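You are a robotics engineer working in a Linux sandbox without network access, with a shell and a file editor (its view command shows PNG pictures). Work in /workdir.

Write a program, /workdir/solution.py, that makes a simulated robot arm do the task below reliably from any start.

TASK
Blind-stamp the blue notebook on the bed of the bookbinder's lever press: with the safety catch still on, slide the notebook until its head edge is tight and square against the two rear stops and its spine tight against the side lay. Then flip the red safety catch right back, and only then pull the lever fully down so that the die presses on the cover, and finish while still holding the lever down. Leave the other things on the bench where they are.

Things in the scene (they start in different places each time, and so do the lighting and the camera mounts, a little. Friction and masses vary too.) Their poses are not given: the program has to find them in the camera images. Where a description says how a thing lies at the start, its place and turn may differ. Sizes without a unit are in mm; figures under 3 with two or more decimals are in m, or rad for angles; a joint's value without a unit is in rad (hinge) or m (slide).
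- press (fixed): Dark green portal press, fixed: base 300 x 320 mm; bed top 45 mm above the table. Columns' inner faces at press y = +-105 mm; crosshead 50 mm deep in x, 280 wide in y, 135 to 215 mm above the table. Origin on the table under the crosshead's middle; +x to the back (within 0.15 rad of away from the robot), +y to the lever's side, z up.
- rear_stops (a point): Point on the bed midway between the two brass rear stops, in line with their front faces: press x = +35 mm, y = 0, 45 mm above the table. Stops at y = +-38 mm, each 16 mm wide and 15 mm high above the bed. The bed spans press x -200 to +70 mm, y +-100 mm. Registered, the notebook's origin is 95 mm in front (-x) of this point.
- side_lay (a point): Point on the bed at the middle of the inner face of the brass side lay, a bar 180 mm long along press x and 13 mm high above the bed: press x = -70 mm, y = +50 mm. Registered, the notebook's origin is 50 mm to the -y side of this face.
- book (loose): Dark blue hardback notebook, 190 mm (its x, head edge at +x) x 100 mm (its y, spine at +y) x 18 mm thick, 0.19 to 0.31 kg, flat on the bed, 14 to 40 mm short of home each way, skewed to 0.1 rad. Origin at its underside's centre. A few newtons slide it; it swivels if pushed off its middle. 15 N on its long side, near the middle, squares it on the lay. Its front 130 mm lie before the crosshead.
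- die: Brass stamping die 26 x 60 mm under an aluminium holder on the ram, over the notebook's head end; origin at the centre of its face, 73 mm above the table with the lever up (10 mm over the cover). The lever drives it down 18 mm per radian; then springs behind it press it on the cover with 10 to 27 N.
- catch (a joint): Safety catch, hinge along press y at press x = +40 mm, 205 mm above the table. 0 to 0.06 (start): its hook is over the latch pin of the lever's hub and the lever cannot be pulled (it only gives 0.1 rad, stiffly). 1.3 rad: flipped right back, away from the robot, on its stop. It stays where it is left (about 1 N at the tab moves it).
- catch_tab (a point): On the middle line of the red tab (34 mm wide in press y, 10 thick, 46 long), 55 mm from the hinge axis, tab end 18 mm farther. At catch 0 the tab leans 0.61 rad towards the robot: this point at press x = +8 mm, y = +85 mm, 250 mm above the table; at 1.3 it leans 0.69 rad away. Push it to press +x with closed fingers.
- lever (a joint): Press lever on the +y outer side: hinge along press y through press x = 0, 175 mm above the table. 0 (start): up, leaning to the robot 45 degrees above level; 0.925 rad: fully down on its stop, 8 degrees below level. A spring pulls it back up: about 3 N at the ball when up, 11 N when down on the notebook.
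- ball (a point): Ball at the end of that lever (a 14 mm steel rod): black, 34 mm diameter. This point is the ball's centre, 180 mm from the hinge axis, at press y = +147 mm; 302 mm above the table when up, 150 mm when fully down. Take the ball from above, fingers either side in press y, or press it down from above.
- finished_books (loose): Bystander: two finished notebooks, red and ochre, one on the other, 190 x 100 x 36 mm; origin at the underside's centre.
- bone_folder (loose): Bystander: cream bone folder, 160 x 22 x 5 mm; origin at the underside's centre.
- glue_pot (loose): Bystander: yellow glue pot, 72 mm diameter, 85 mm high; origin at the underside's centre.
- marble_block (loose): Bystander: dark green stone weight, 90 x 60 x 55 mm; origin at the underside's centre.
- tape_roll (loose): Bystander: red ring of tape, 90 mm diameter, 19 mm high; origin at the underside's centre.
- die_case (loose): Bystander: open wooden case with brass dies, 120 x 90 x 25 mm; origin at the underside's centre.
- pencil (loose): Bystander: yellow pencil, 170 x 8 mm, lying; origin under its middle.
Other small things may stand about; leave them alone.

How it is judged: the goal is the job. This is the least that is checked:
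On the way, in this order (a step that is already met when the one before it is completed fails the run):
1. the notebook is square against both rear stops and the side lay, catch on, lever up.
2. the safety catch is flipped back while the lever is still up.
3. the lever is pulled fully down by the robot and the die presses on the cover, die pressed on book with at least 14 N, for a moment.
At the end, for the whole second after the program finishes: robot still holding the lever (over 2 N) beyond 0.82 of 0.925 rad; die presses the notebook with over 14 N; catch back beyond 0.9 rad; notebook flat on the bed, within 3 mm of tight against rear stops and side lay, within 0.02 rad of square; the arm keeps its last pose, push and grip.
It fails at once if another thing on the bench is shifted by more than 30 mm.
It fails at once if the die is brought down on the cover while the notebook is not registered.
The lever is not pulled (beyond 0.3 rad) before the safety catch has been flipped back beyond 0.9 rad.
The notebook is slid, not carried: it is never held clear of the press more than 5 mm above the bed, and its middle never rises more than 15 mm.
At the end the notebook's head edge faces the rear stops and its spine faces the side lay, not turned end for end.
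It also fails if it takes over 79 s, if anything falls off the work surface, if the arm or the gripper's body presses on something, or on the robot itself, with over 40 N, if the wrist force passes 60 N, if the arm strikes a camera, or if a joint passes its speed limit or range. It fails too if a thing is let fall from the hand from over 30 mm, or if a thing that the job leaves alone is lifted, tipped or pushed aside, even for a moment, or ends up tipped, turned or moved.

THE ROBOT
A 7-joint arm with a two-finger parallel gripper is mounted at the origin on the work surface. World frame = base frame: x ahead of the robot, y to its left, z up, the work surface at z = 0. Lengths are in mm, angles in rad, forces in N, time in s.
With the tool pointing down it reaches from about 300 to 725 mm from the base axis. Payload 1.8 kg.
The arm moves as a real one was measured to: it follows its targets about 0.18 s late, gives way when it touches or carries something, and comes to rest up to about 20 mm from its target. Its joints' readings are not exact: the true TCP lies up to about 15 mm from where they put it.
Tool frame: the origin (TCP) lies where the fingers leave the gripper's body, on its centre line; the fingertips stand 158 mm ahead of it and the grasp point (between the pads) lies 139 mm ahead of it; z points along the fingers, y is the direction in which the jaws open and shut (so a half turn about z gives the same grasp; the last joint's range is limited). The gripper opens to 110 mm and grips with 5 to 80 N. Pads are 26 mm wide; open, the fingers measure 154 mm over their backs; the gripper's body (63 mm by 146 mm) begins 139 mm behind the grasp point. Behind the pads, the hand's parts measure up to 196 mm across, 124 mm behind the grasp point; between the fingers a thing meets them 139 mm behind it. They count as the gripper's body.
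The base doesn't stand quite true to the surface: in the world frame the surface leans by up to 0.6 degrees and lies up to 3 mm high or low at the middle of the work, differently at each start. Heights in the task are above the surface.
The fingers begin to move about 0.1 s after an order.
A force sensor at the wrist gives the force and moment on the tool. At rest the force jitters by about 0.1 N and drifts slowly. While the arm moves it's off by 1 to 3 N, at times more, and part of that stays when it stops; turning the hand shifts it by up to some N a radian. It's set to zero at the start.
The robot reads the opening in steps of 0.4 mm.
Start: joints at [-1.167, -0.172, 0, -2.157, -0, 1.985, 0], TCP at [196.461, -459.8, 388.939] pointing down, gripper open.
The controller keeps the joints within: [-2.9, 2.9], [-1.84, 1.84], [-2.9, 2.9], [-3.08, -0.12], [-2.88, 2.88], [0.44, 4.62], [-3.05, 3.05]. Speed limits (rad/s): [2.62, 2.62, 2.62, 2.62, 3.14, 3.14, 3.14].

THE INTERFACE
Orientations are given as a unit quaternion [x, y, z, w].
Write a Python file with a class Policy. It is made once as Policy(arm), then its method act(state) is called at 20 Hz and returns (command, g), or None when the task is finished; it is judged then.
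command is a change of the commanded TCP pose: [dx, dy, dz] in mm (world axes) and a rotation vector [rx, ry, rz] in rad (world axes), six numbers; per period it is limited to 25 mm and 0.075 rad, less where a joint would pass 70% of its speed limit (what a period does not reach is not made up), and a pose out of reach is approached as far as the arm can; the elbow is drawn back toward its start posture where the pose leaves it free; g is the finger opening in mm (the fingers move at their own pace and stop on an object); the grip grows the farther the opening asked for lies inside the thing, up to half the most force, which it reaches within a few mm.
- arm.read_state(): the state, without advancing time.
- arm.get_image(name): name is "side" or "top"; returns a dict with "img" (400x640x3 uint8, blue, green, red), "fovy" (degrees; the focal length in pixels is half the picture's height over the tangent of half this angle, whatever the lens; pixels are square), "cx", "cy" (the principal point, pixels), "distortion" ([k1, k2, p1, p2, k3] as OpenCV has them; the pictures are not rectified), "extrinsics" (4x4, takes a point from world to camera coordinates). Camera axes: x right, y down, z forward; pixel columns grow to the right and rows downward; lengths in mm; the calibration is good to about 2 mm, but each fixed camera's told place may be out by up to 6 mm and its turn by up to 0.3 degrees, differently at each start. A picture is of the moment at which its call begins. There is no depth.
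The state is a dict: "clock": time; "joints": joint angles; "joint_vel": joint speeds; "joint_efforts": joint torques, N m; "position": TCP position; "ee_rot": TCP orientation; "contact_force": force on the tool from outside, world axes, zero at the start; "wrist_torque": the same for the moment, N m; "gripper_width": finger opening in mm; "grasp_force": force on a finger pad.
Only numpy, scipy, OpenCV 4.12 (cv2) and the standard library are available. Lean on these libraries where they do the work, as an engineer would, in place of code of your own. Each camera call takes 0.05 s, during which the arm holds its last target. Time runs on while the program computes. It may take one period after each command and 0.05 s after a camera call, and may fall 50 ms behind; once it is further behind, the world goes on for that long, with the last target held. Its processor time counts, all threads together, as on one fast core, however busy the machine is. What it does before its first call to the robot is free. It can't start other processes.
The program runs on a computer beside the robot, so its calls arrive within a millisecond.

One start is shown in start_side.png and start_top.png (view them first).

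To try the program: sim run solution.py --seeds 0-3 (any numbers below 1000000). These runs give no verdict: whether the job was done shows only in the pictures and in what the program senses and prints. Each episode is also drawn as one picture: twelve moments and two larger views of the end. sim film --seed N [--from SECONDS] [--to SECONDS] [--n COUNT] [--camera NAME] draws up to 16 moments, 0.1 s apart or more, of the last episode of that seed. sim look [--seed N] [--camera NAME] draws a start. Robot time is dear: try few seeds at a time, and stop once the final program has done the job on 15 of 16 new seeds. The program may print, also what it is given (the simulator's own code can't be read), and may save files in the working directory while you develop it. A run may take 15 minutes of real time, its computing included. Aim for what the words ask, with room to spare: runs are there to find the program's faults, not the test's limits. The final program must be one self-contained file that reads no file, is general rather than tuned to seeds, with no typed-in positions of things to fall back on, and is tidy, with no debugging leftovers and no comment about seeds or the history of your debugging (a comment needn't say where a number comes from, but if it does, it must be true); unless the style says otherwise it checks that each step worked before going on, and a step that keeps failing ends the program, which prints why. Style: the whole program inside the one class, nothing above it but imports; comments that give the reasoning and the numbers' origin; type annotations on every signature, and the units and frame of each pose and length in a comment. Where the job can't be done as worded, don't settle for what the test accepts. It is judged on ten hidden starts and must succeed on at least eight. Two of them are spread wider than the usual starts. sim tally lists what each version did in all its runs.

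View /workdir/start_side.png

View /workdir/start_top.png

```bash
cd /workdir; ls -la; sim --help; sim run --help; sim look --help; sim film --help; nproc; python3 -V
```

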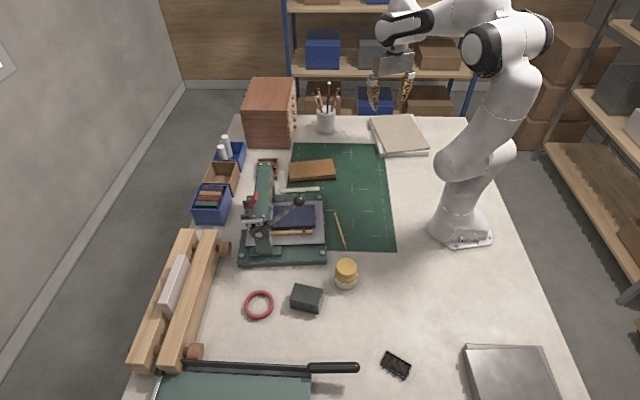

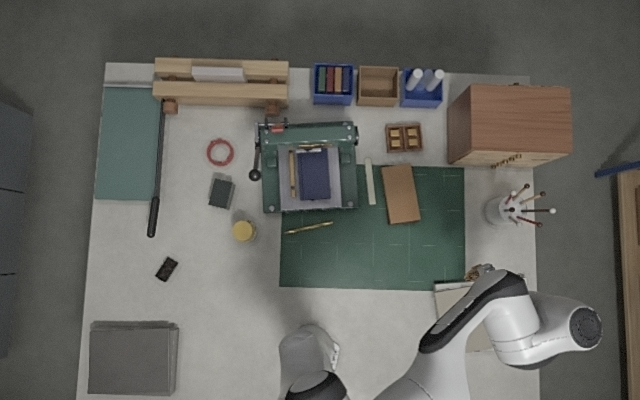

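```text
total 676
drwxr-xr-x  3 agent agent   4096 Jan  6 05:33 .
drwxr-xr-x 23 root  root    4096 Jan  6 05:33 ..
drwxr-xr-x  2 agent agent   4096 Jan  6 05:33 pics
-rw-r--r--  1 agent agent 340620 Jan  1  1970 start_side.png
-rw-r--r--  1 agent agent 334972 Jan  1  1970 start_top.png
usage: sim [-h] {run,look,film,tally} ...

positional arguments:
  {run,look,film,tally}

options:
  -h, --help            show this help message and exit
usage: sim run [-h] [--seeds SEEDS] [--film] program

positional arguments:
  program

options:
  -h, --help     show this help message and exit
  --seeds SEEDS
  --film
usage: sim look [-h] [--seed SEED] [--camera CAMERA]

options:
  -h, --help       show this help message and exit
  --seed SEED
  --camera CAMERA
usage: sim film [-h] [--seed SEED] [--from START] [--to STOP] [--n N]
                [--camera CAMERA]

options:
  -h, --help       show this help message and exit
  --seed SEED
  --from START
  --to STOP
  --n N
  --camera CAMERA
4
Python 3.13.15
```

```bash
cd /workdir; mkdir -p dev; cat > dev/grab.py <<'E'
import numpy as np, cv2, pickle, time, os
class Policy:
    def __init__(s, arm):
        s.arm=arm
        st=arm.read_state(); print(st)
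        d={n:arm.get_image(n) for n in ("side","top")}
        for n in d: print(n,{k:v for k,v in d[n].items() if k!='img'})
        d['st']=st
        i=0
        while os.path.exists(f'/workdir/dev/g{i}.pkl'): i+=1
        pickle.dump(d,open(f'/workdir/dev/g{i}.pkl','wb'))
    def act(s,st): return None
E
sim run dev/grab.py --seeds 0-0; ls dev pics; python3 -c "
import cv2
a=cv2.imread('start_top.png')[100:240,230:390];b=cv2.imread('start_side.png')[145:285,210:370]
cv2.imwrite('dev/z.png',cv2.resize(cv2.hconcat([a,b]),None,fx=5,fy=5,interpolation=cv2.INTER_CUBIC))"; sim look --seed 1; pip list 2>/dev/null
```

View /workdir/dev/z.png

```text
seed 0: ran (1.4 s)
  peaks (forces smoothed over 0.04 s; joint_speed as a share of its limit): {'wrist_N': 0.05, 'joint_speed': 0.0}
  printed:
    {'clock': 0.0, 'joints': array([-1.16700261e+00, -1.61369828e-01,  6.62909624e-06, -2.15628382e+00,
            1.45369688e-06,  1.98545098e+00,  4.93291608e-06]), 'joint_vel': array([-0.00198914, -0.00069049, -0.00138794, -0.00026006,  0.00130175,
            0.00238147, -0.00029052]), 'joint_efforts': array([ -0.06815727, -28.68418478,  -0.2408471 ,  26.00748979,
             0.74781078,   2.85906041,  -0.03220982]), 'position': array([ 196.76393362, -460.50281466,  383.99390555]), 'ee_rot': array([ 0.83452967, -0.55094269, -0.00394855, -0.0026069 ]), 'contact_force': array([0., 0., 0.]), 'wrist_torque': array([-0.00440378, -0.00284853, -0.00662398]), 'grasp_force': 0.0, 'gripper_width': 110.376}
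    side {'fovy': 59.58408249504704, 'cx': 315.01844041201053, 'cy': 194.190003657362, 'distortion': array([-0.01492145,  0.        ,  0.        ,  0.        ,  0.        ]), 'extrinsics': array([[-9.94112039e-01, -1.07308001e-01,  1.50414847e-02,
             4.73016111e+02],
           [-8.55413132e-02,  6.91984953e-01, -7.16825996e-01,
             1.74072282e+02],
           [ 6.65126837e-02, -7.13892021e-01, -6.97089840e-01,
             1.24199549e+03],
           [ 0.00000000e+00,  0.00000000e+00,  0.00000000e+00,
             1.00000000e+00]])}
    top {'fovy': 53.301395132025874, 'cx': 311.2170088776304, 'cy': 201.72939636352092, 'distortion': array([-0.01115406,  0.        ,  0.        ,  0.        ,  0.        ]), 'extrinsics': array([[-7.32946444e-03, -9.99966550e-01, -3.63017450e-03,
             3.84314688e+00],
           [-9.91421837e-01,  7.74048451e-03, -1.30471549e-01,
             4.98428312e+02],
           [ 1.30495284e-01,  2.64274769e-03, -9.91445408e-01,
             1.26678244e+03],
           [ 0.00000000e+00,  0.00000000e+00,  0.00000000e+00,
             1.00000000e+00]])}
1 run
dev:
g0.pkl
grab.py

pics:
picture: /workdir/pics/look_1.png
```

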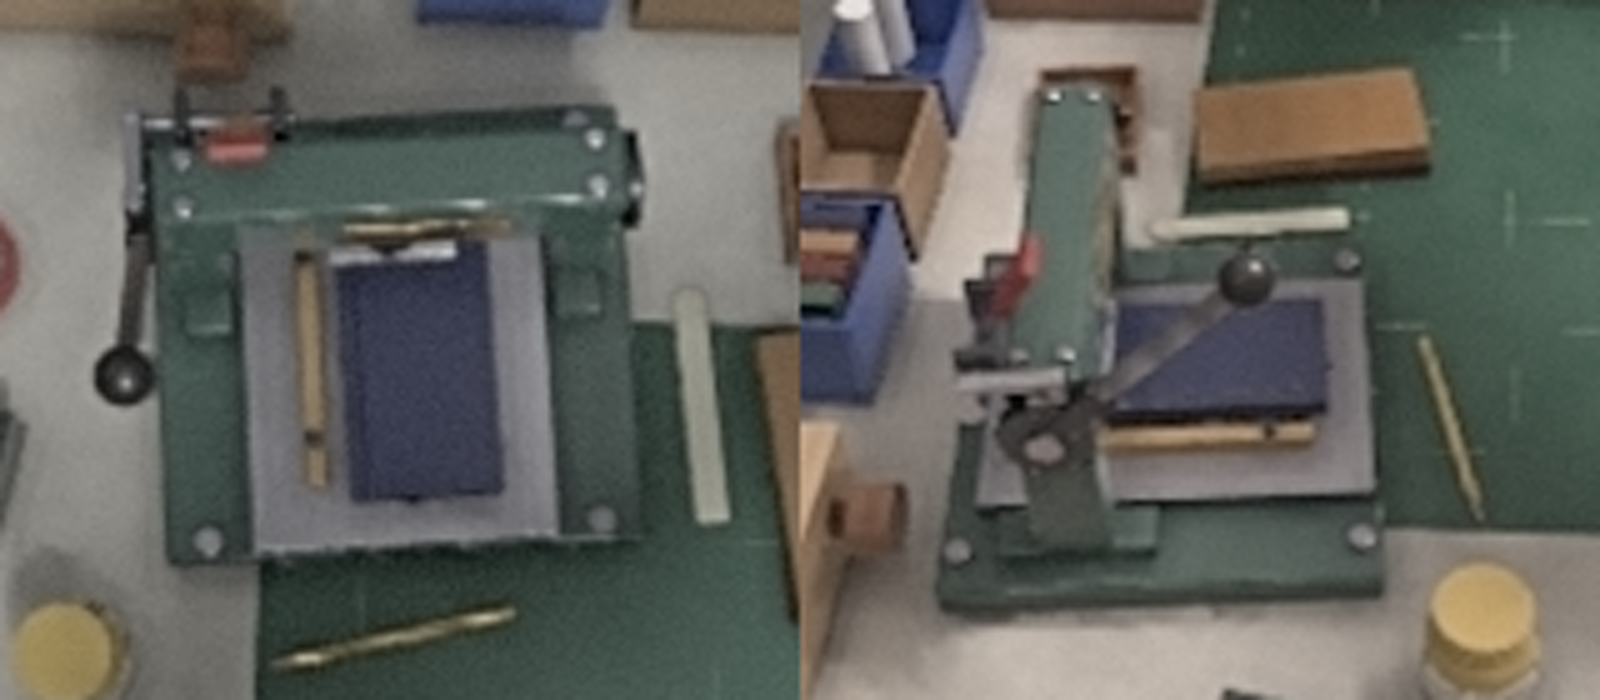

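```bash
cd /workdir; sed -i 's/; print(st)//; /for n in d: print/d' dev/grab.py; for s in 1 2 3 4 5 6 7 8 9 10 11; do sim run dev/grab.py --seeds $s-$s >/dev/null; done; ls dev; python3 -c "
import cv2,pickle,numpy as np
D=[pickle.load(open(f'dev/g{i}.pkl','rb')) for i in range(12)]
for n,(y,x) in (('top',(70,190)),('side',(110,170))):
  t=[cv2.resize(d[n]['img'][y:y+200,x:x+240],None,fx=2,fy=2,interpolation=cv2.INTER_CUBIC) for d in D]
  cv2.imwrite(f'dev/m_{n}.png',cv2.vconcat([cv2.hconcat(t[i:i+4]) for i in (0,4,8)]))
for d in D:
  print([ (np.round(-d[n]['extrinsics'][:3,:3].T@d[n]['extrinsics'][:3,3]),round(d[n]['fovy'],1)) for n in ('top','side')], d['st']['position'])
"
```

View /workdir/dev/m_top.png

View /workdir/dev/m_side.png

```text
g0.pkl
g1.pkl
g10.pkl
g11.pkl
g2.pkl
g3.pkl
g4.pkl
g5.pkl
g6.pkl
g7.pkl
g8.pkl
g9.pkl
grab.py
z.png
[(array([ 329.,   -3., 1321.]), 53.3), (array([403., 817., 983.]), 59.6)] [ 196.76393362 -460.50281466  383.99390555]
[(array([ 322.,   15., 1341.]), 53.3), (array([410., 837., 991.]), 59.6)] [ 196.76267546 -460.50294337  383.99535333]
[(array([ 320.,   22., 1344.]), 53.3), (array([ 396.,  834., 1017.]), 59.6)] [ 196.77053973 -460.50251562  383.99251321]
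[(array([ 322.,   11., 1342.]), 53.3), (array([372., 843., 976.]), 59.6)] [ 196.77775234 -460.49565899  384.00301901]
[(array([ 320.,    4., 1347.]), 53.3), (array([ 423.,  811., 1007.]), 59.6)] [ 196.76375937 -460.50272844  384.00072439]
[(array([ 321.,   15., 1330.]), 53.3), (array([ 385.,  825., 1002.]), 59.6)] [ 196.76637053 -460.50169454  383.98741201]
[(array([ 358.,   -2., 1336.]), 53.3), (array([410., 821., 994.]), 59.6)] [ 196.76107278 -460.50487735  383.9953486 ]
[(array([ 302.,   -6., 1324.]), 53.3), (array([ 379.,  810., 1004.]), 59.6)] [ 196.77143984 -460.4988399   383.98893887]
[(array([ 348.,   24., 1335.]), 53.3), (array([ 420.,  825., 1014.]), 59.6)] [ 196.7609363  -460.50462837  384.00208843]
[(array([ 331.,   19., 1344.]), 53.3), (array([422., 843., 996.]), 59.6)] [ 196.76653531 -460.50208374  384.00675468]
[(array([ 357.,   -0., 1352.]), 53.3), (array([ 426.,  837., 1020.]), 59.6)] [ 196.76377616 -460.50465861  383.9902889 ]
[(array([ 313.,   11., 1347.]), 53.3), (array([ 405.,  824., 1013.]), 59.6)] [ 196.76150393 -460.49897221  384.00498462]
```

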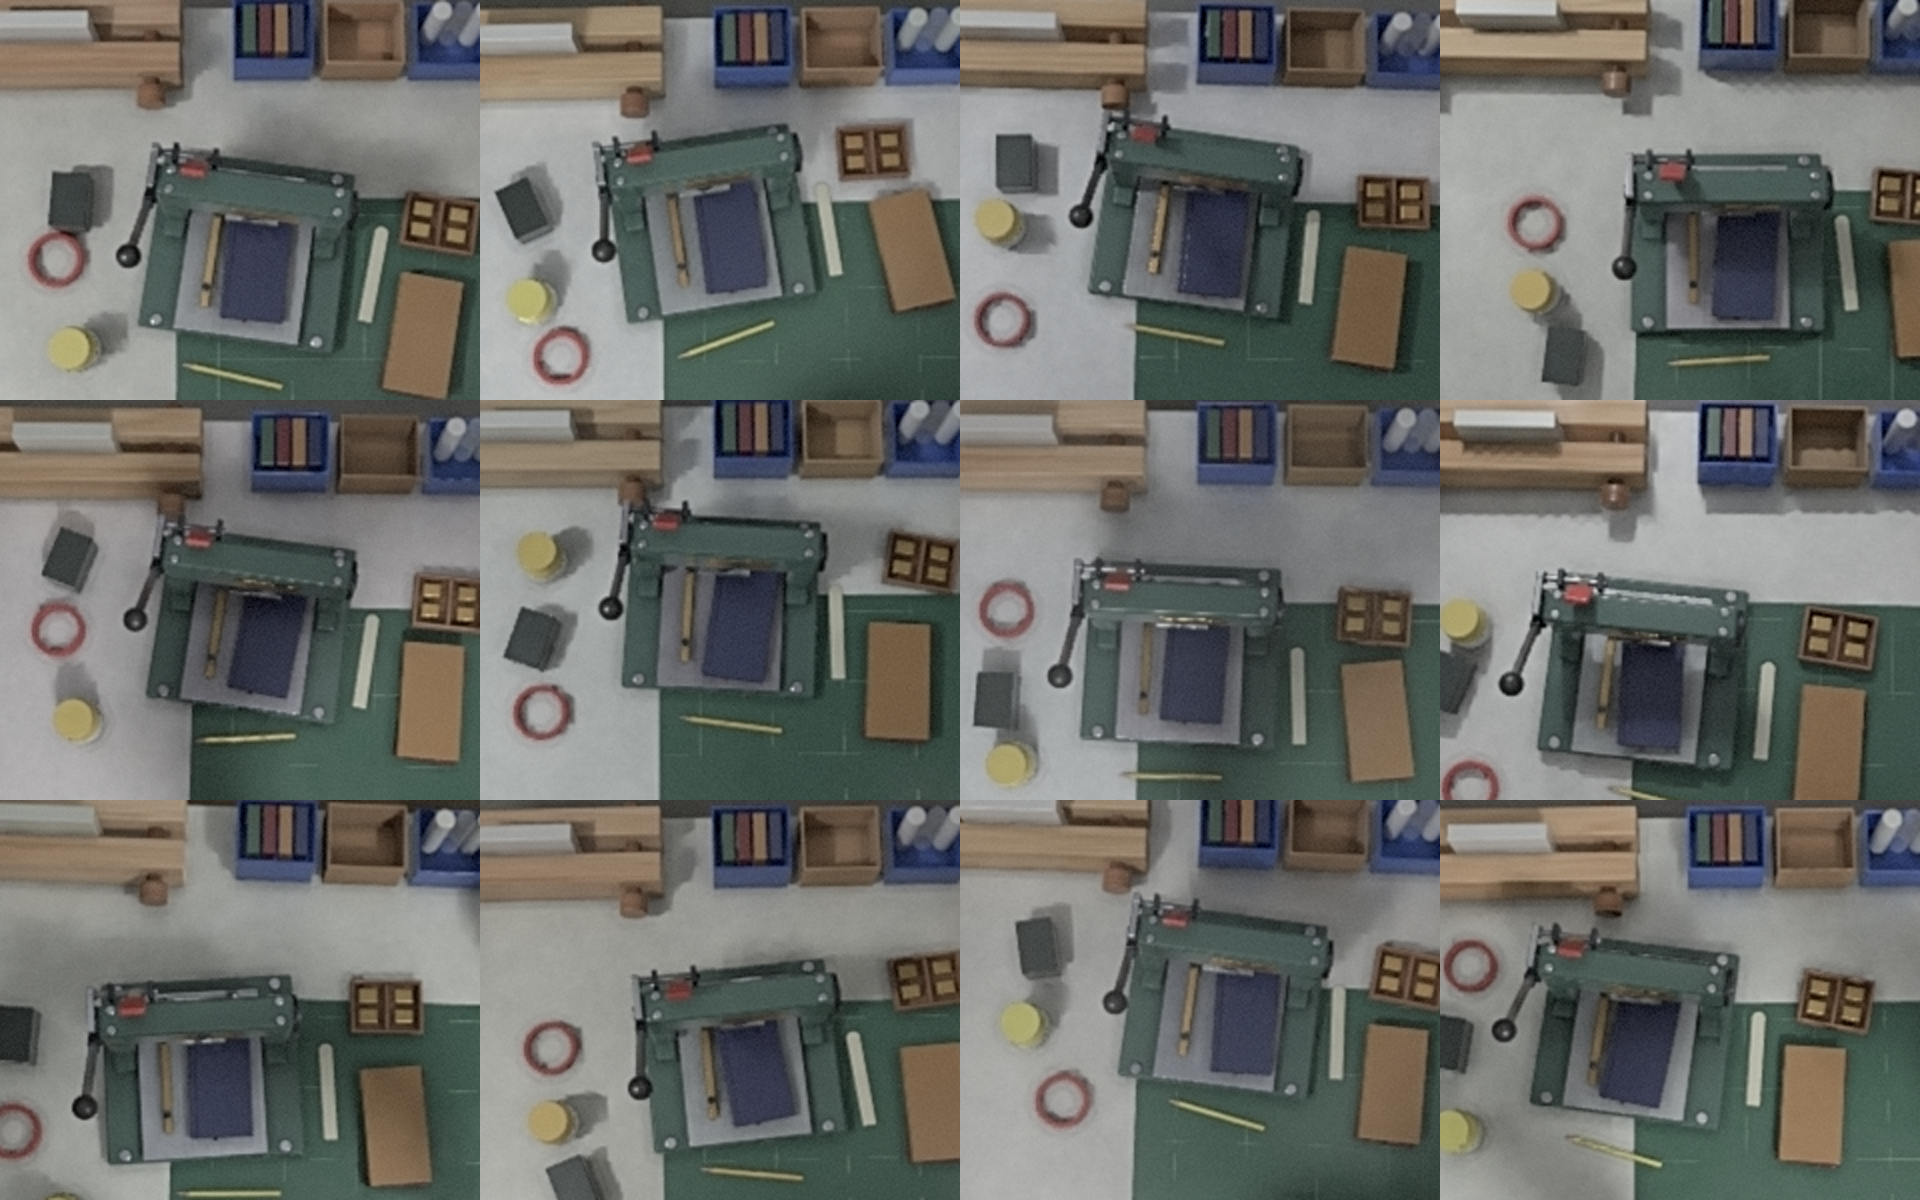

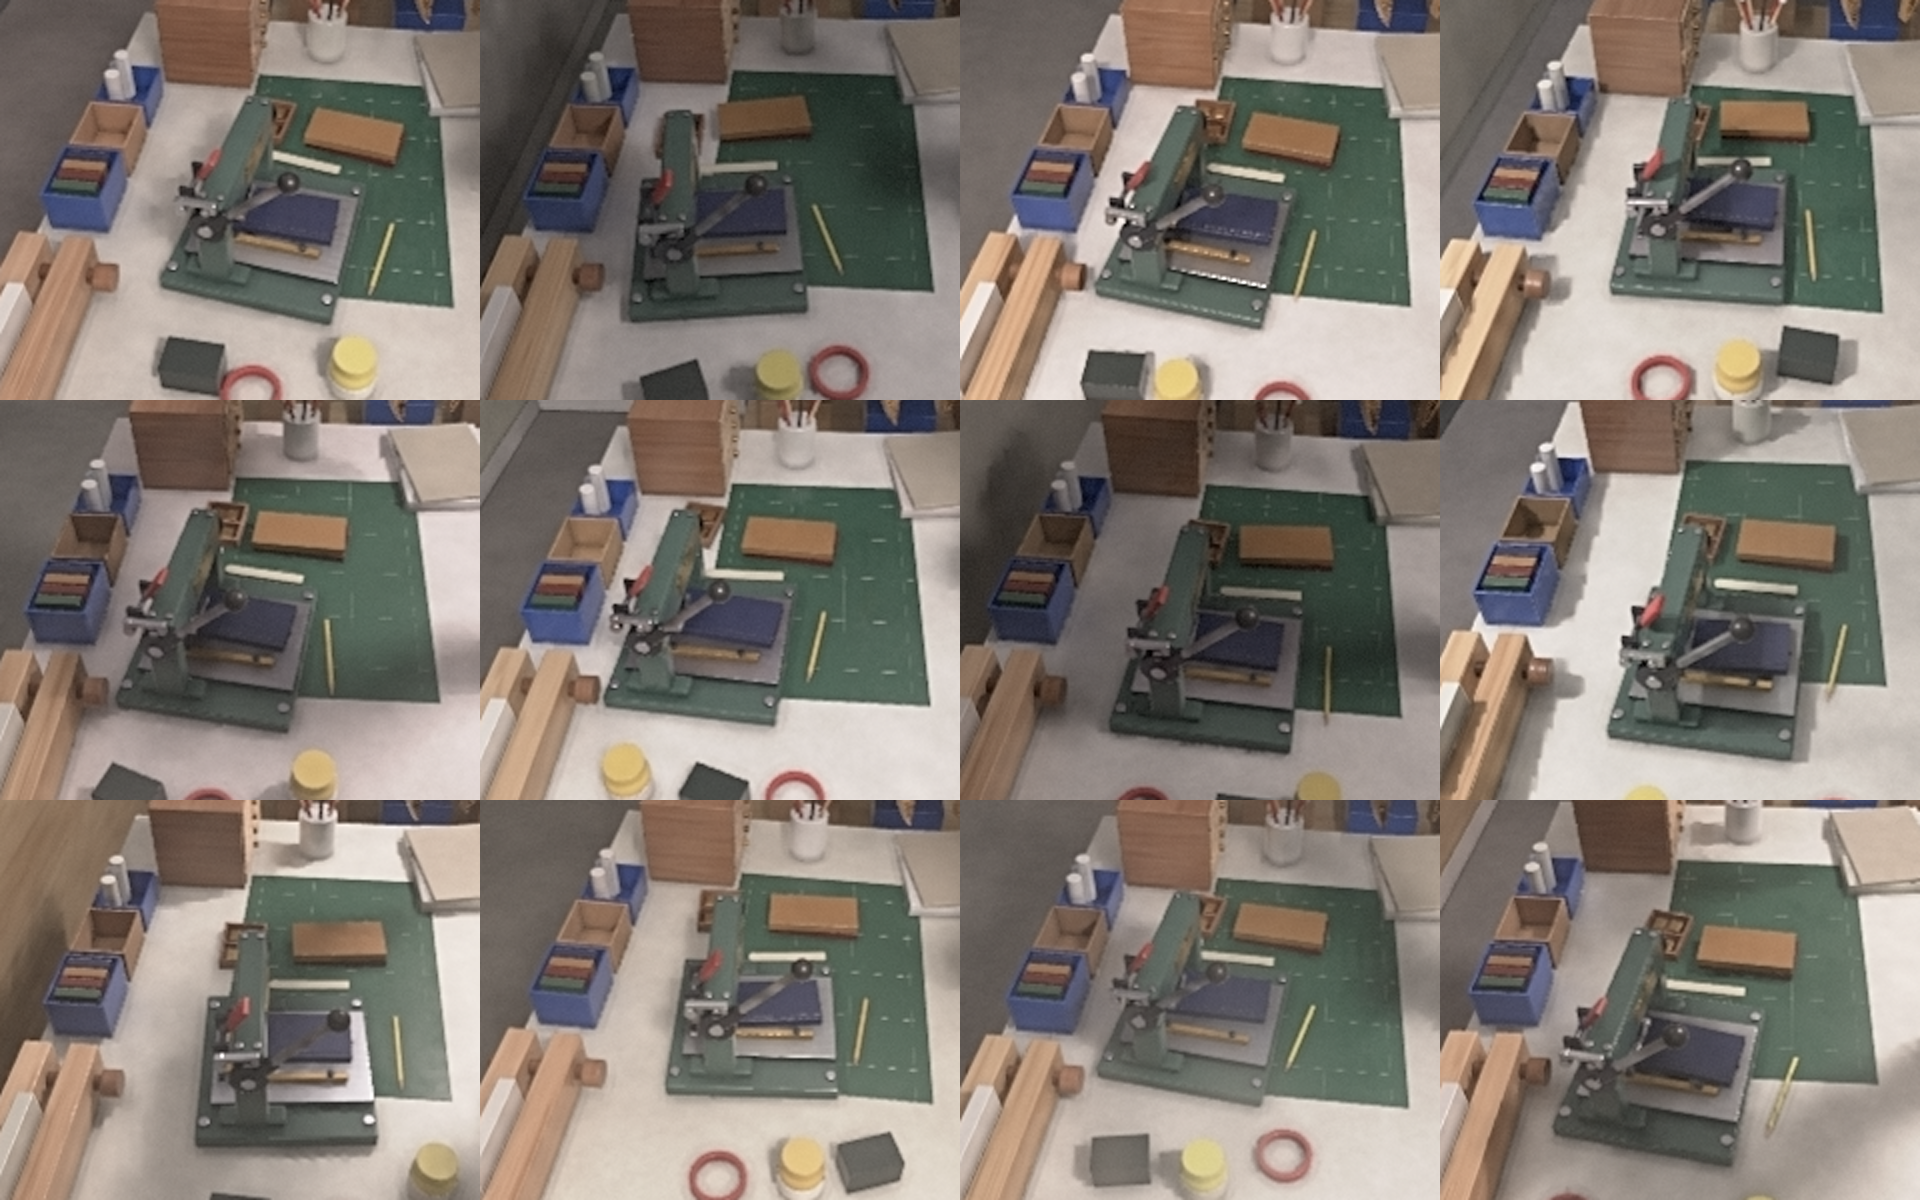

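```bash
cd /workdir; cat > dev/p0.py <<'E'
import cv2,pickle,numpy as np
D=[pickle.load(open(f'dev/g{i}.pkl','rb')) for i in range(12)]
def maps(img):
    b,g,r=np.log(img.astype(np.float32)+8).transpose(2,0,1)
    return dict(red=r-g, green=g-(r+b)/2, blue=b-(r+g)/2, lum=(r+g+b)/3)
rows=[]
for i in (0,3,6,7):
    m=maps(D[i]['top']['img'][90:270,220:400])
    rows.append(cv2.hconcat([np.clip(128+m['red']*150,0,255),np.clip(128+m['green']*500,0,255),np.clip(128+m['blue']*250,0,255),np.clip((m['lum']-3)*100,0,255)]))
cv2.imwrite('dev/z.png',cv2.resize(cv2.vconcat(rows).astype(np.uint8),None,fx=2.2,fy=2.2))
E
python3 dev/p0.py
```

View /workdir/dev/z.png

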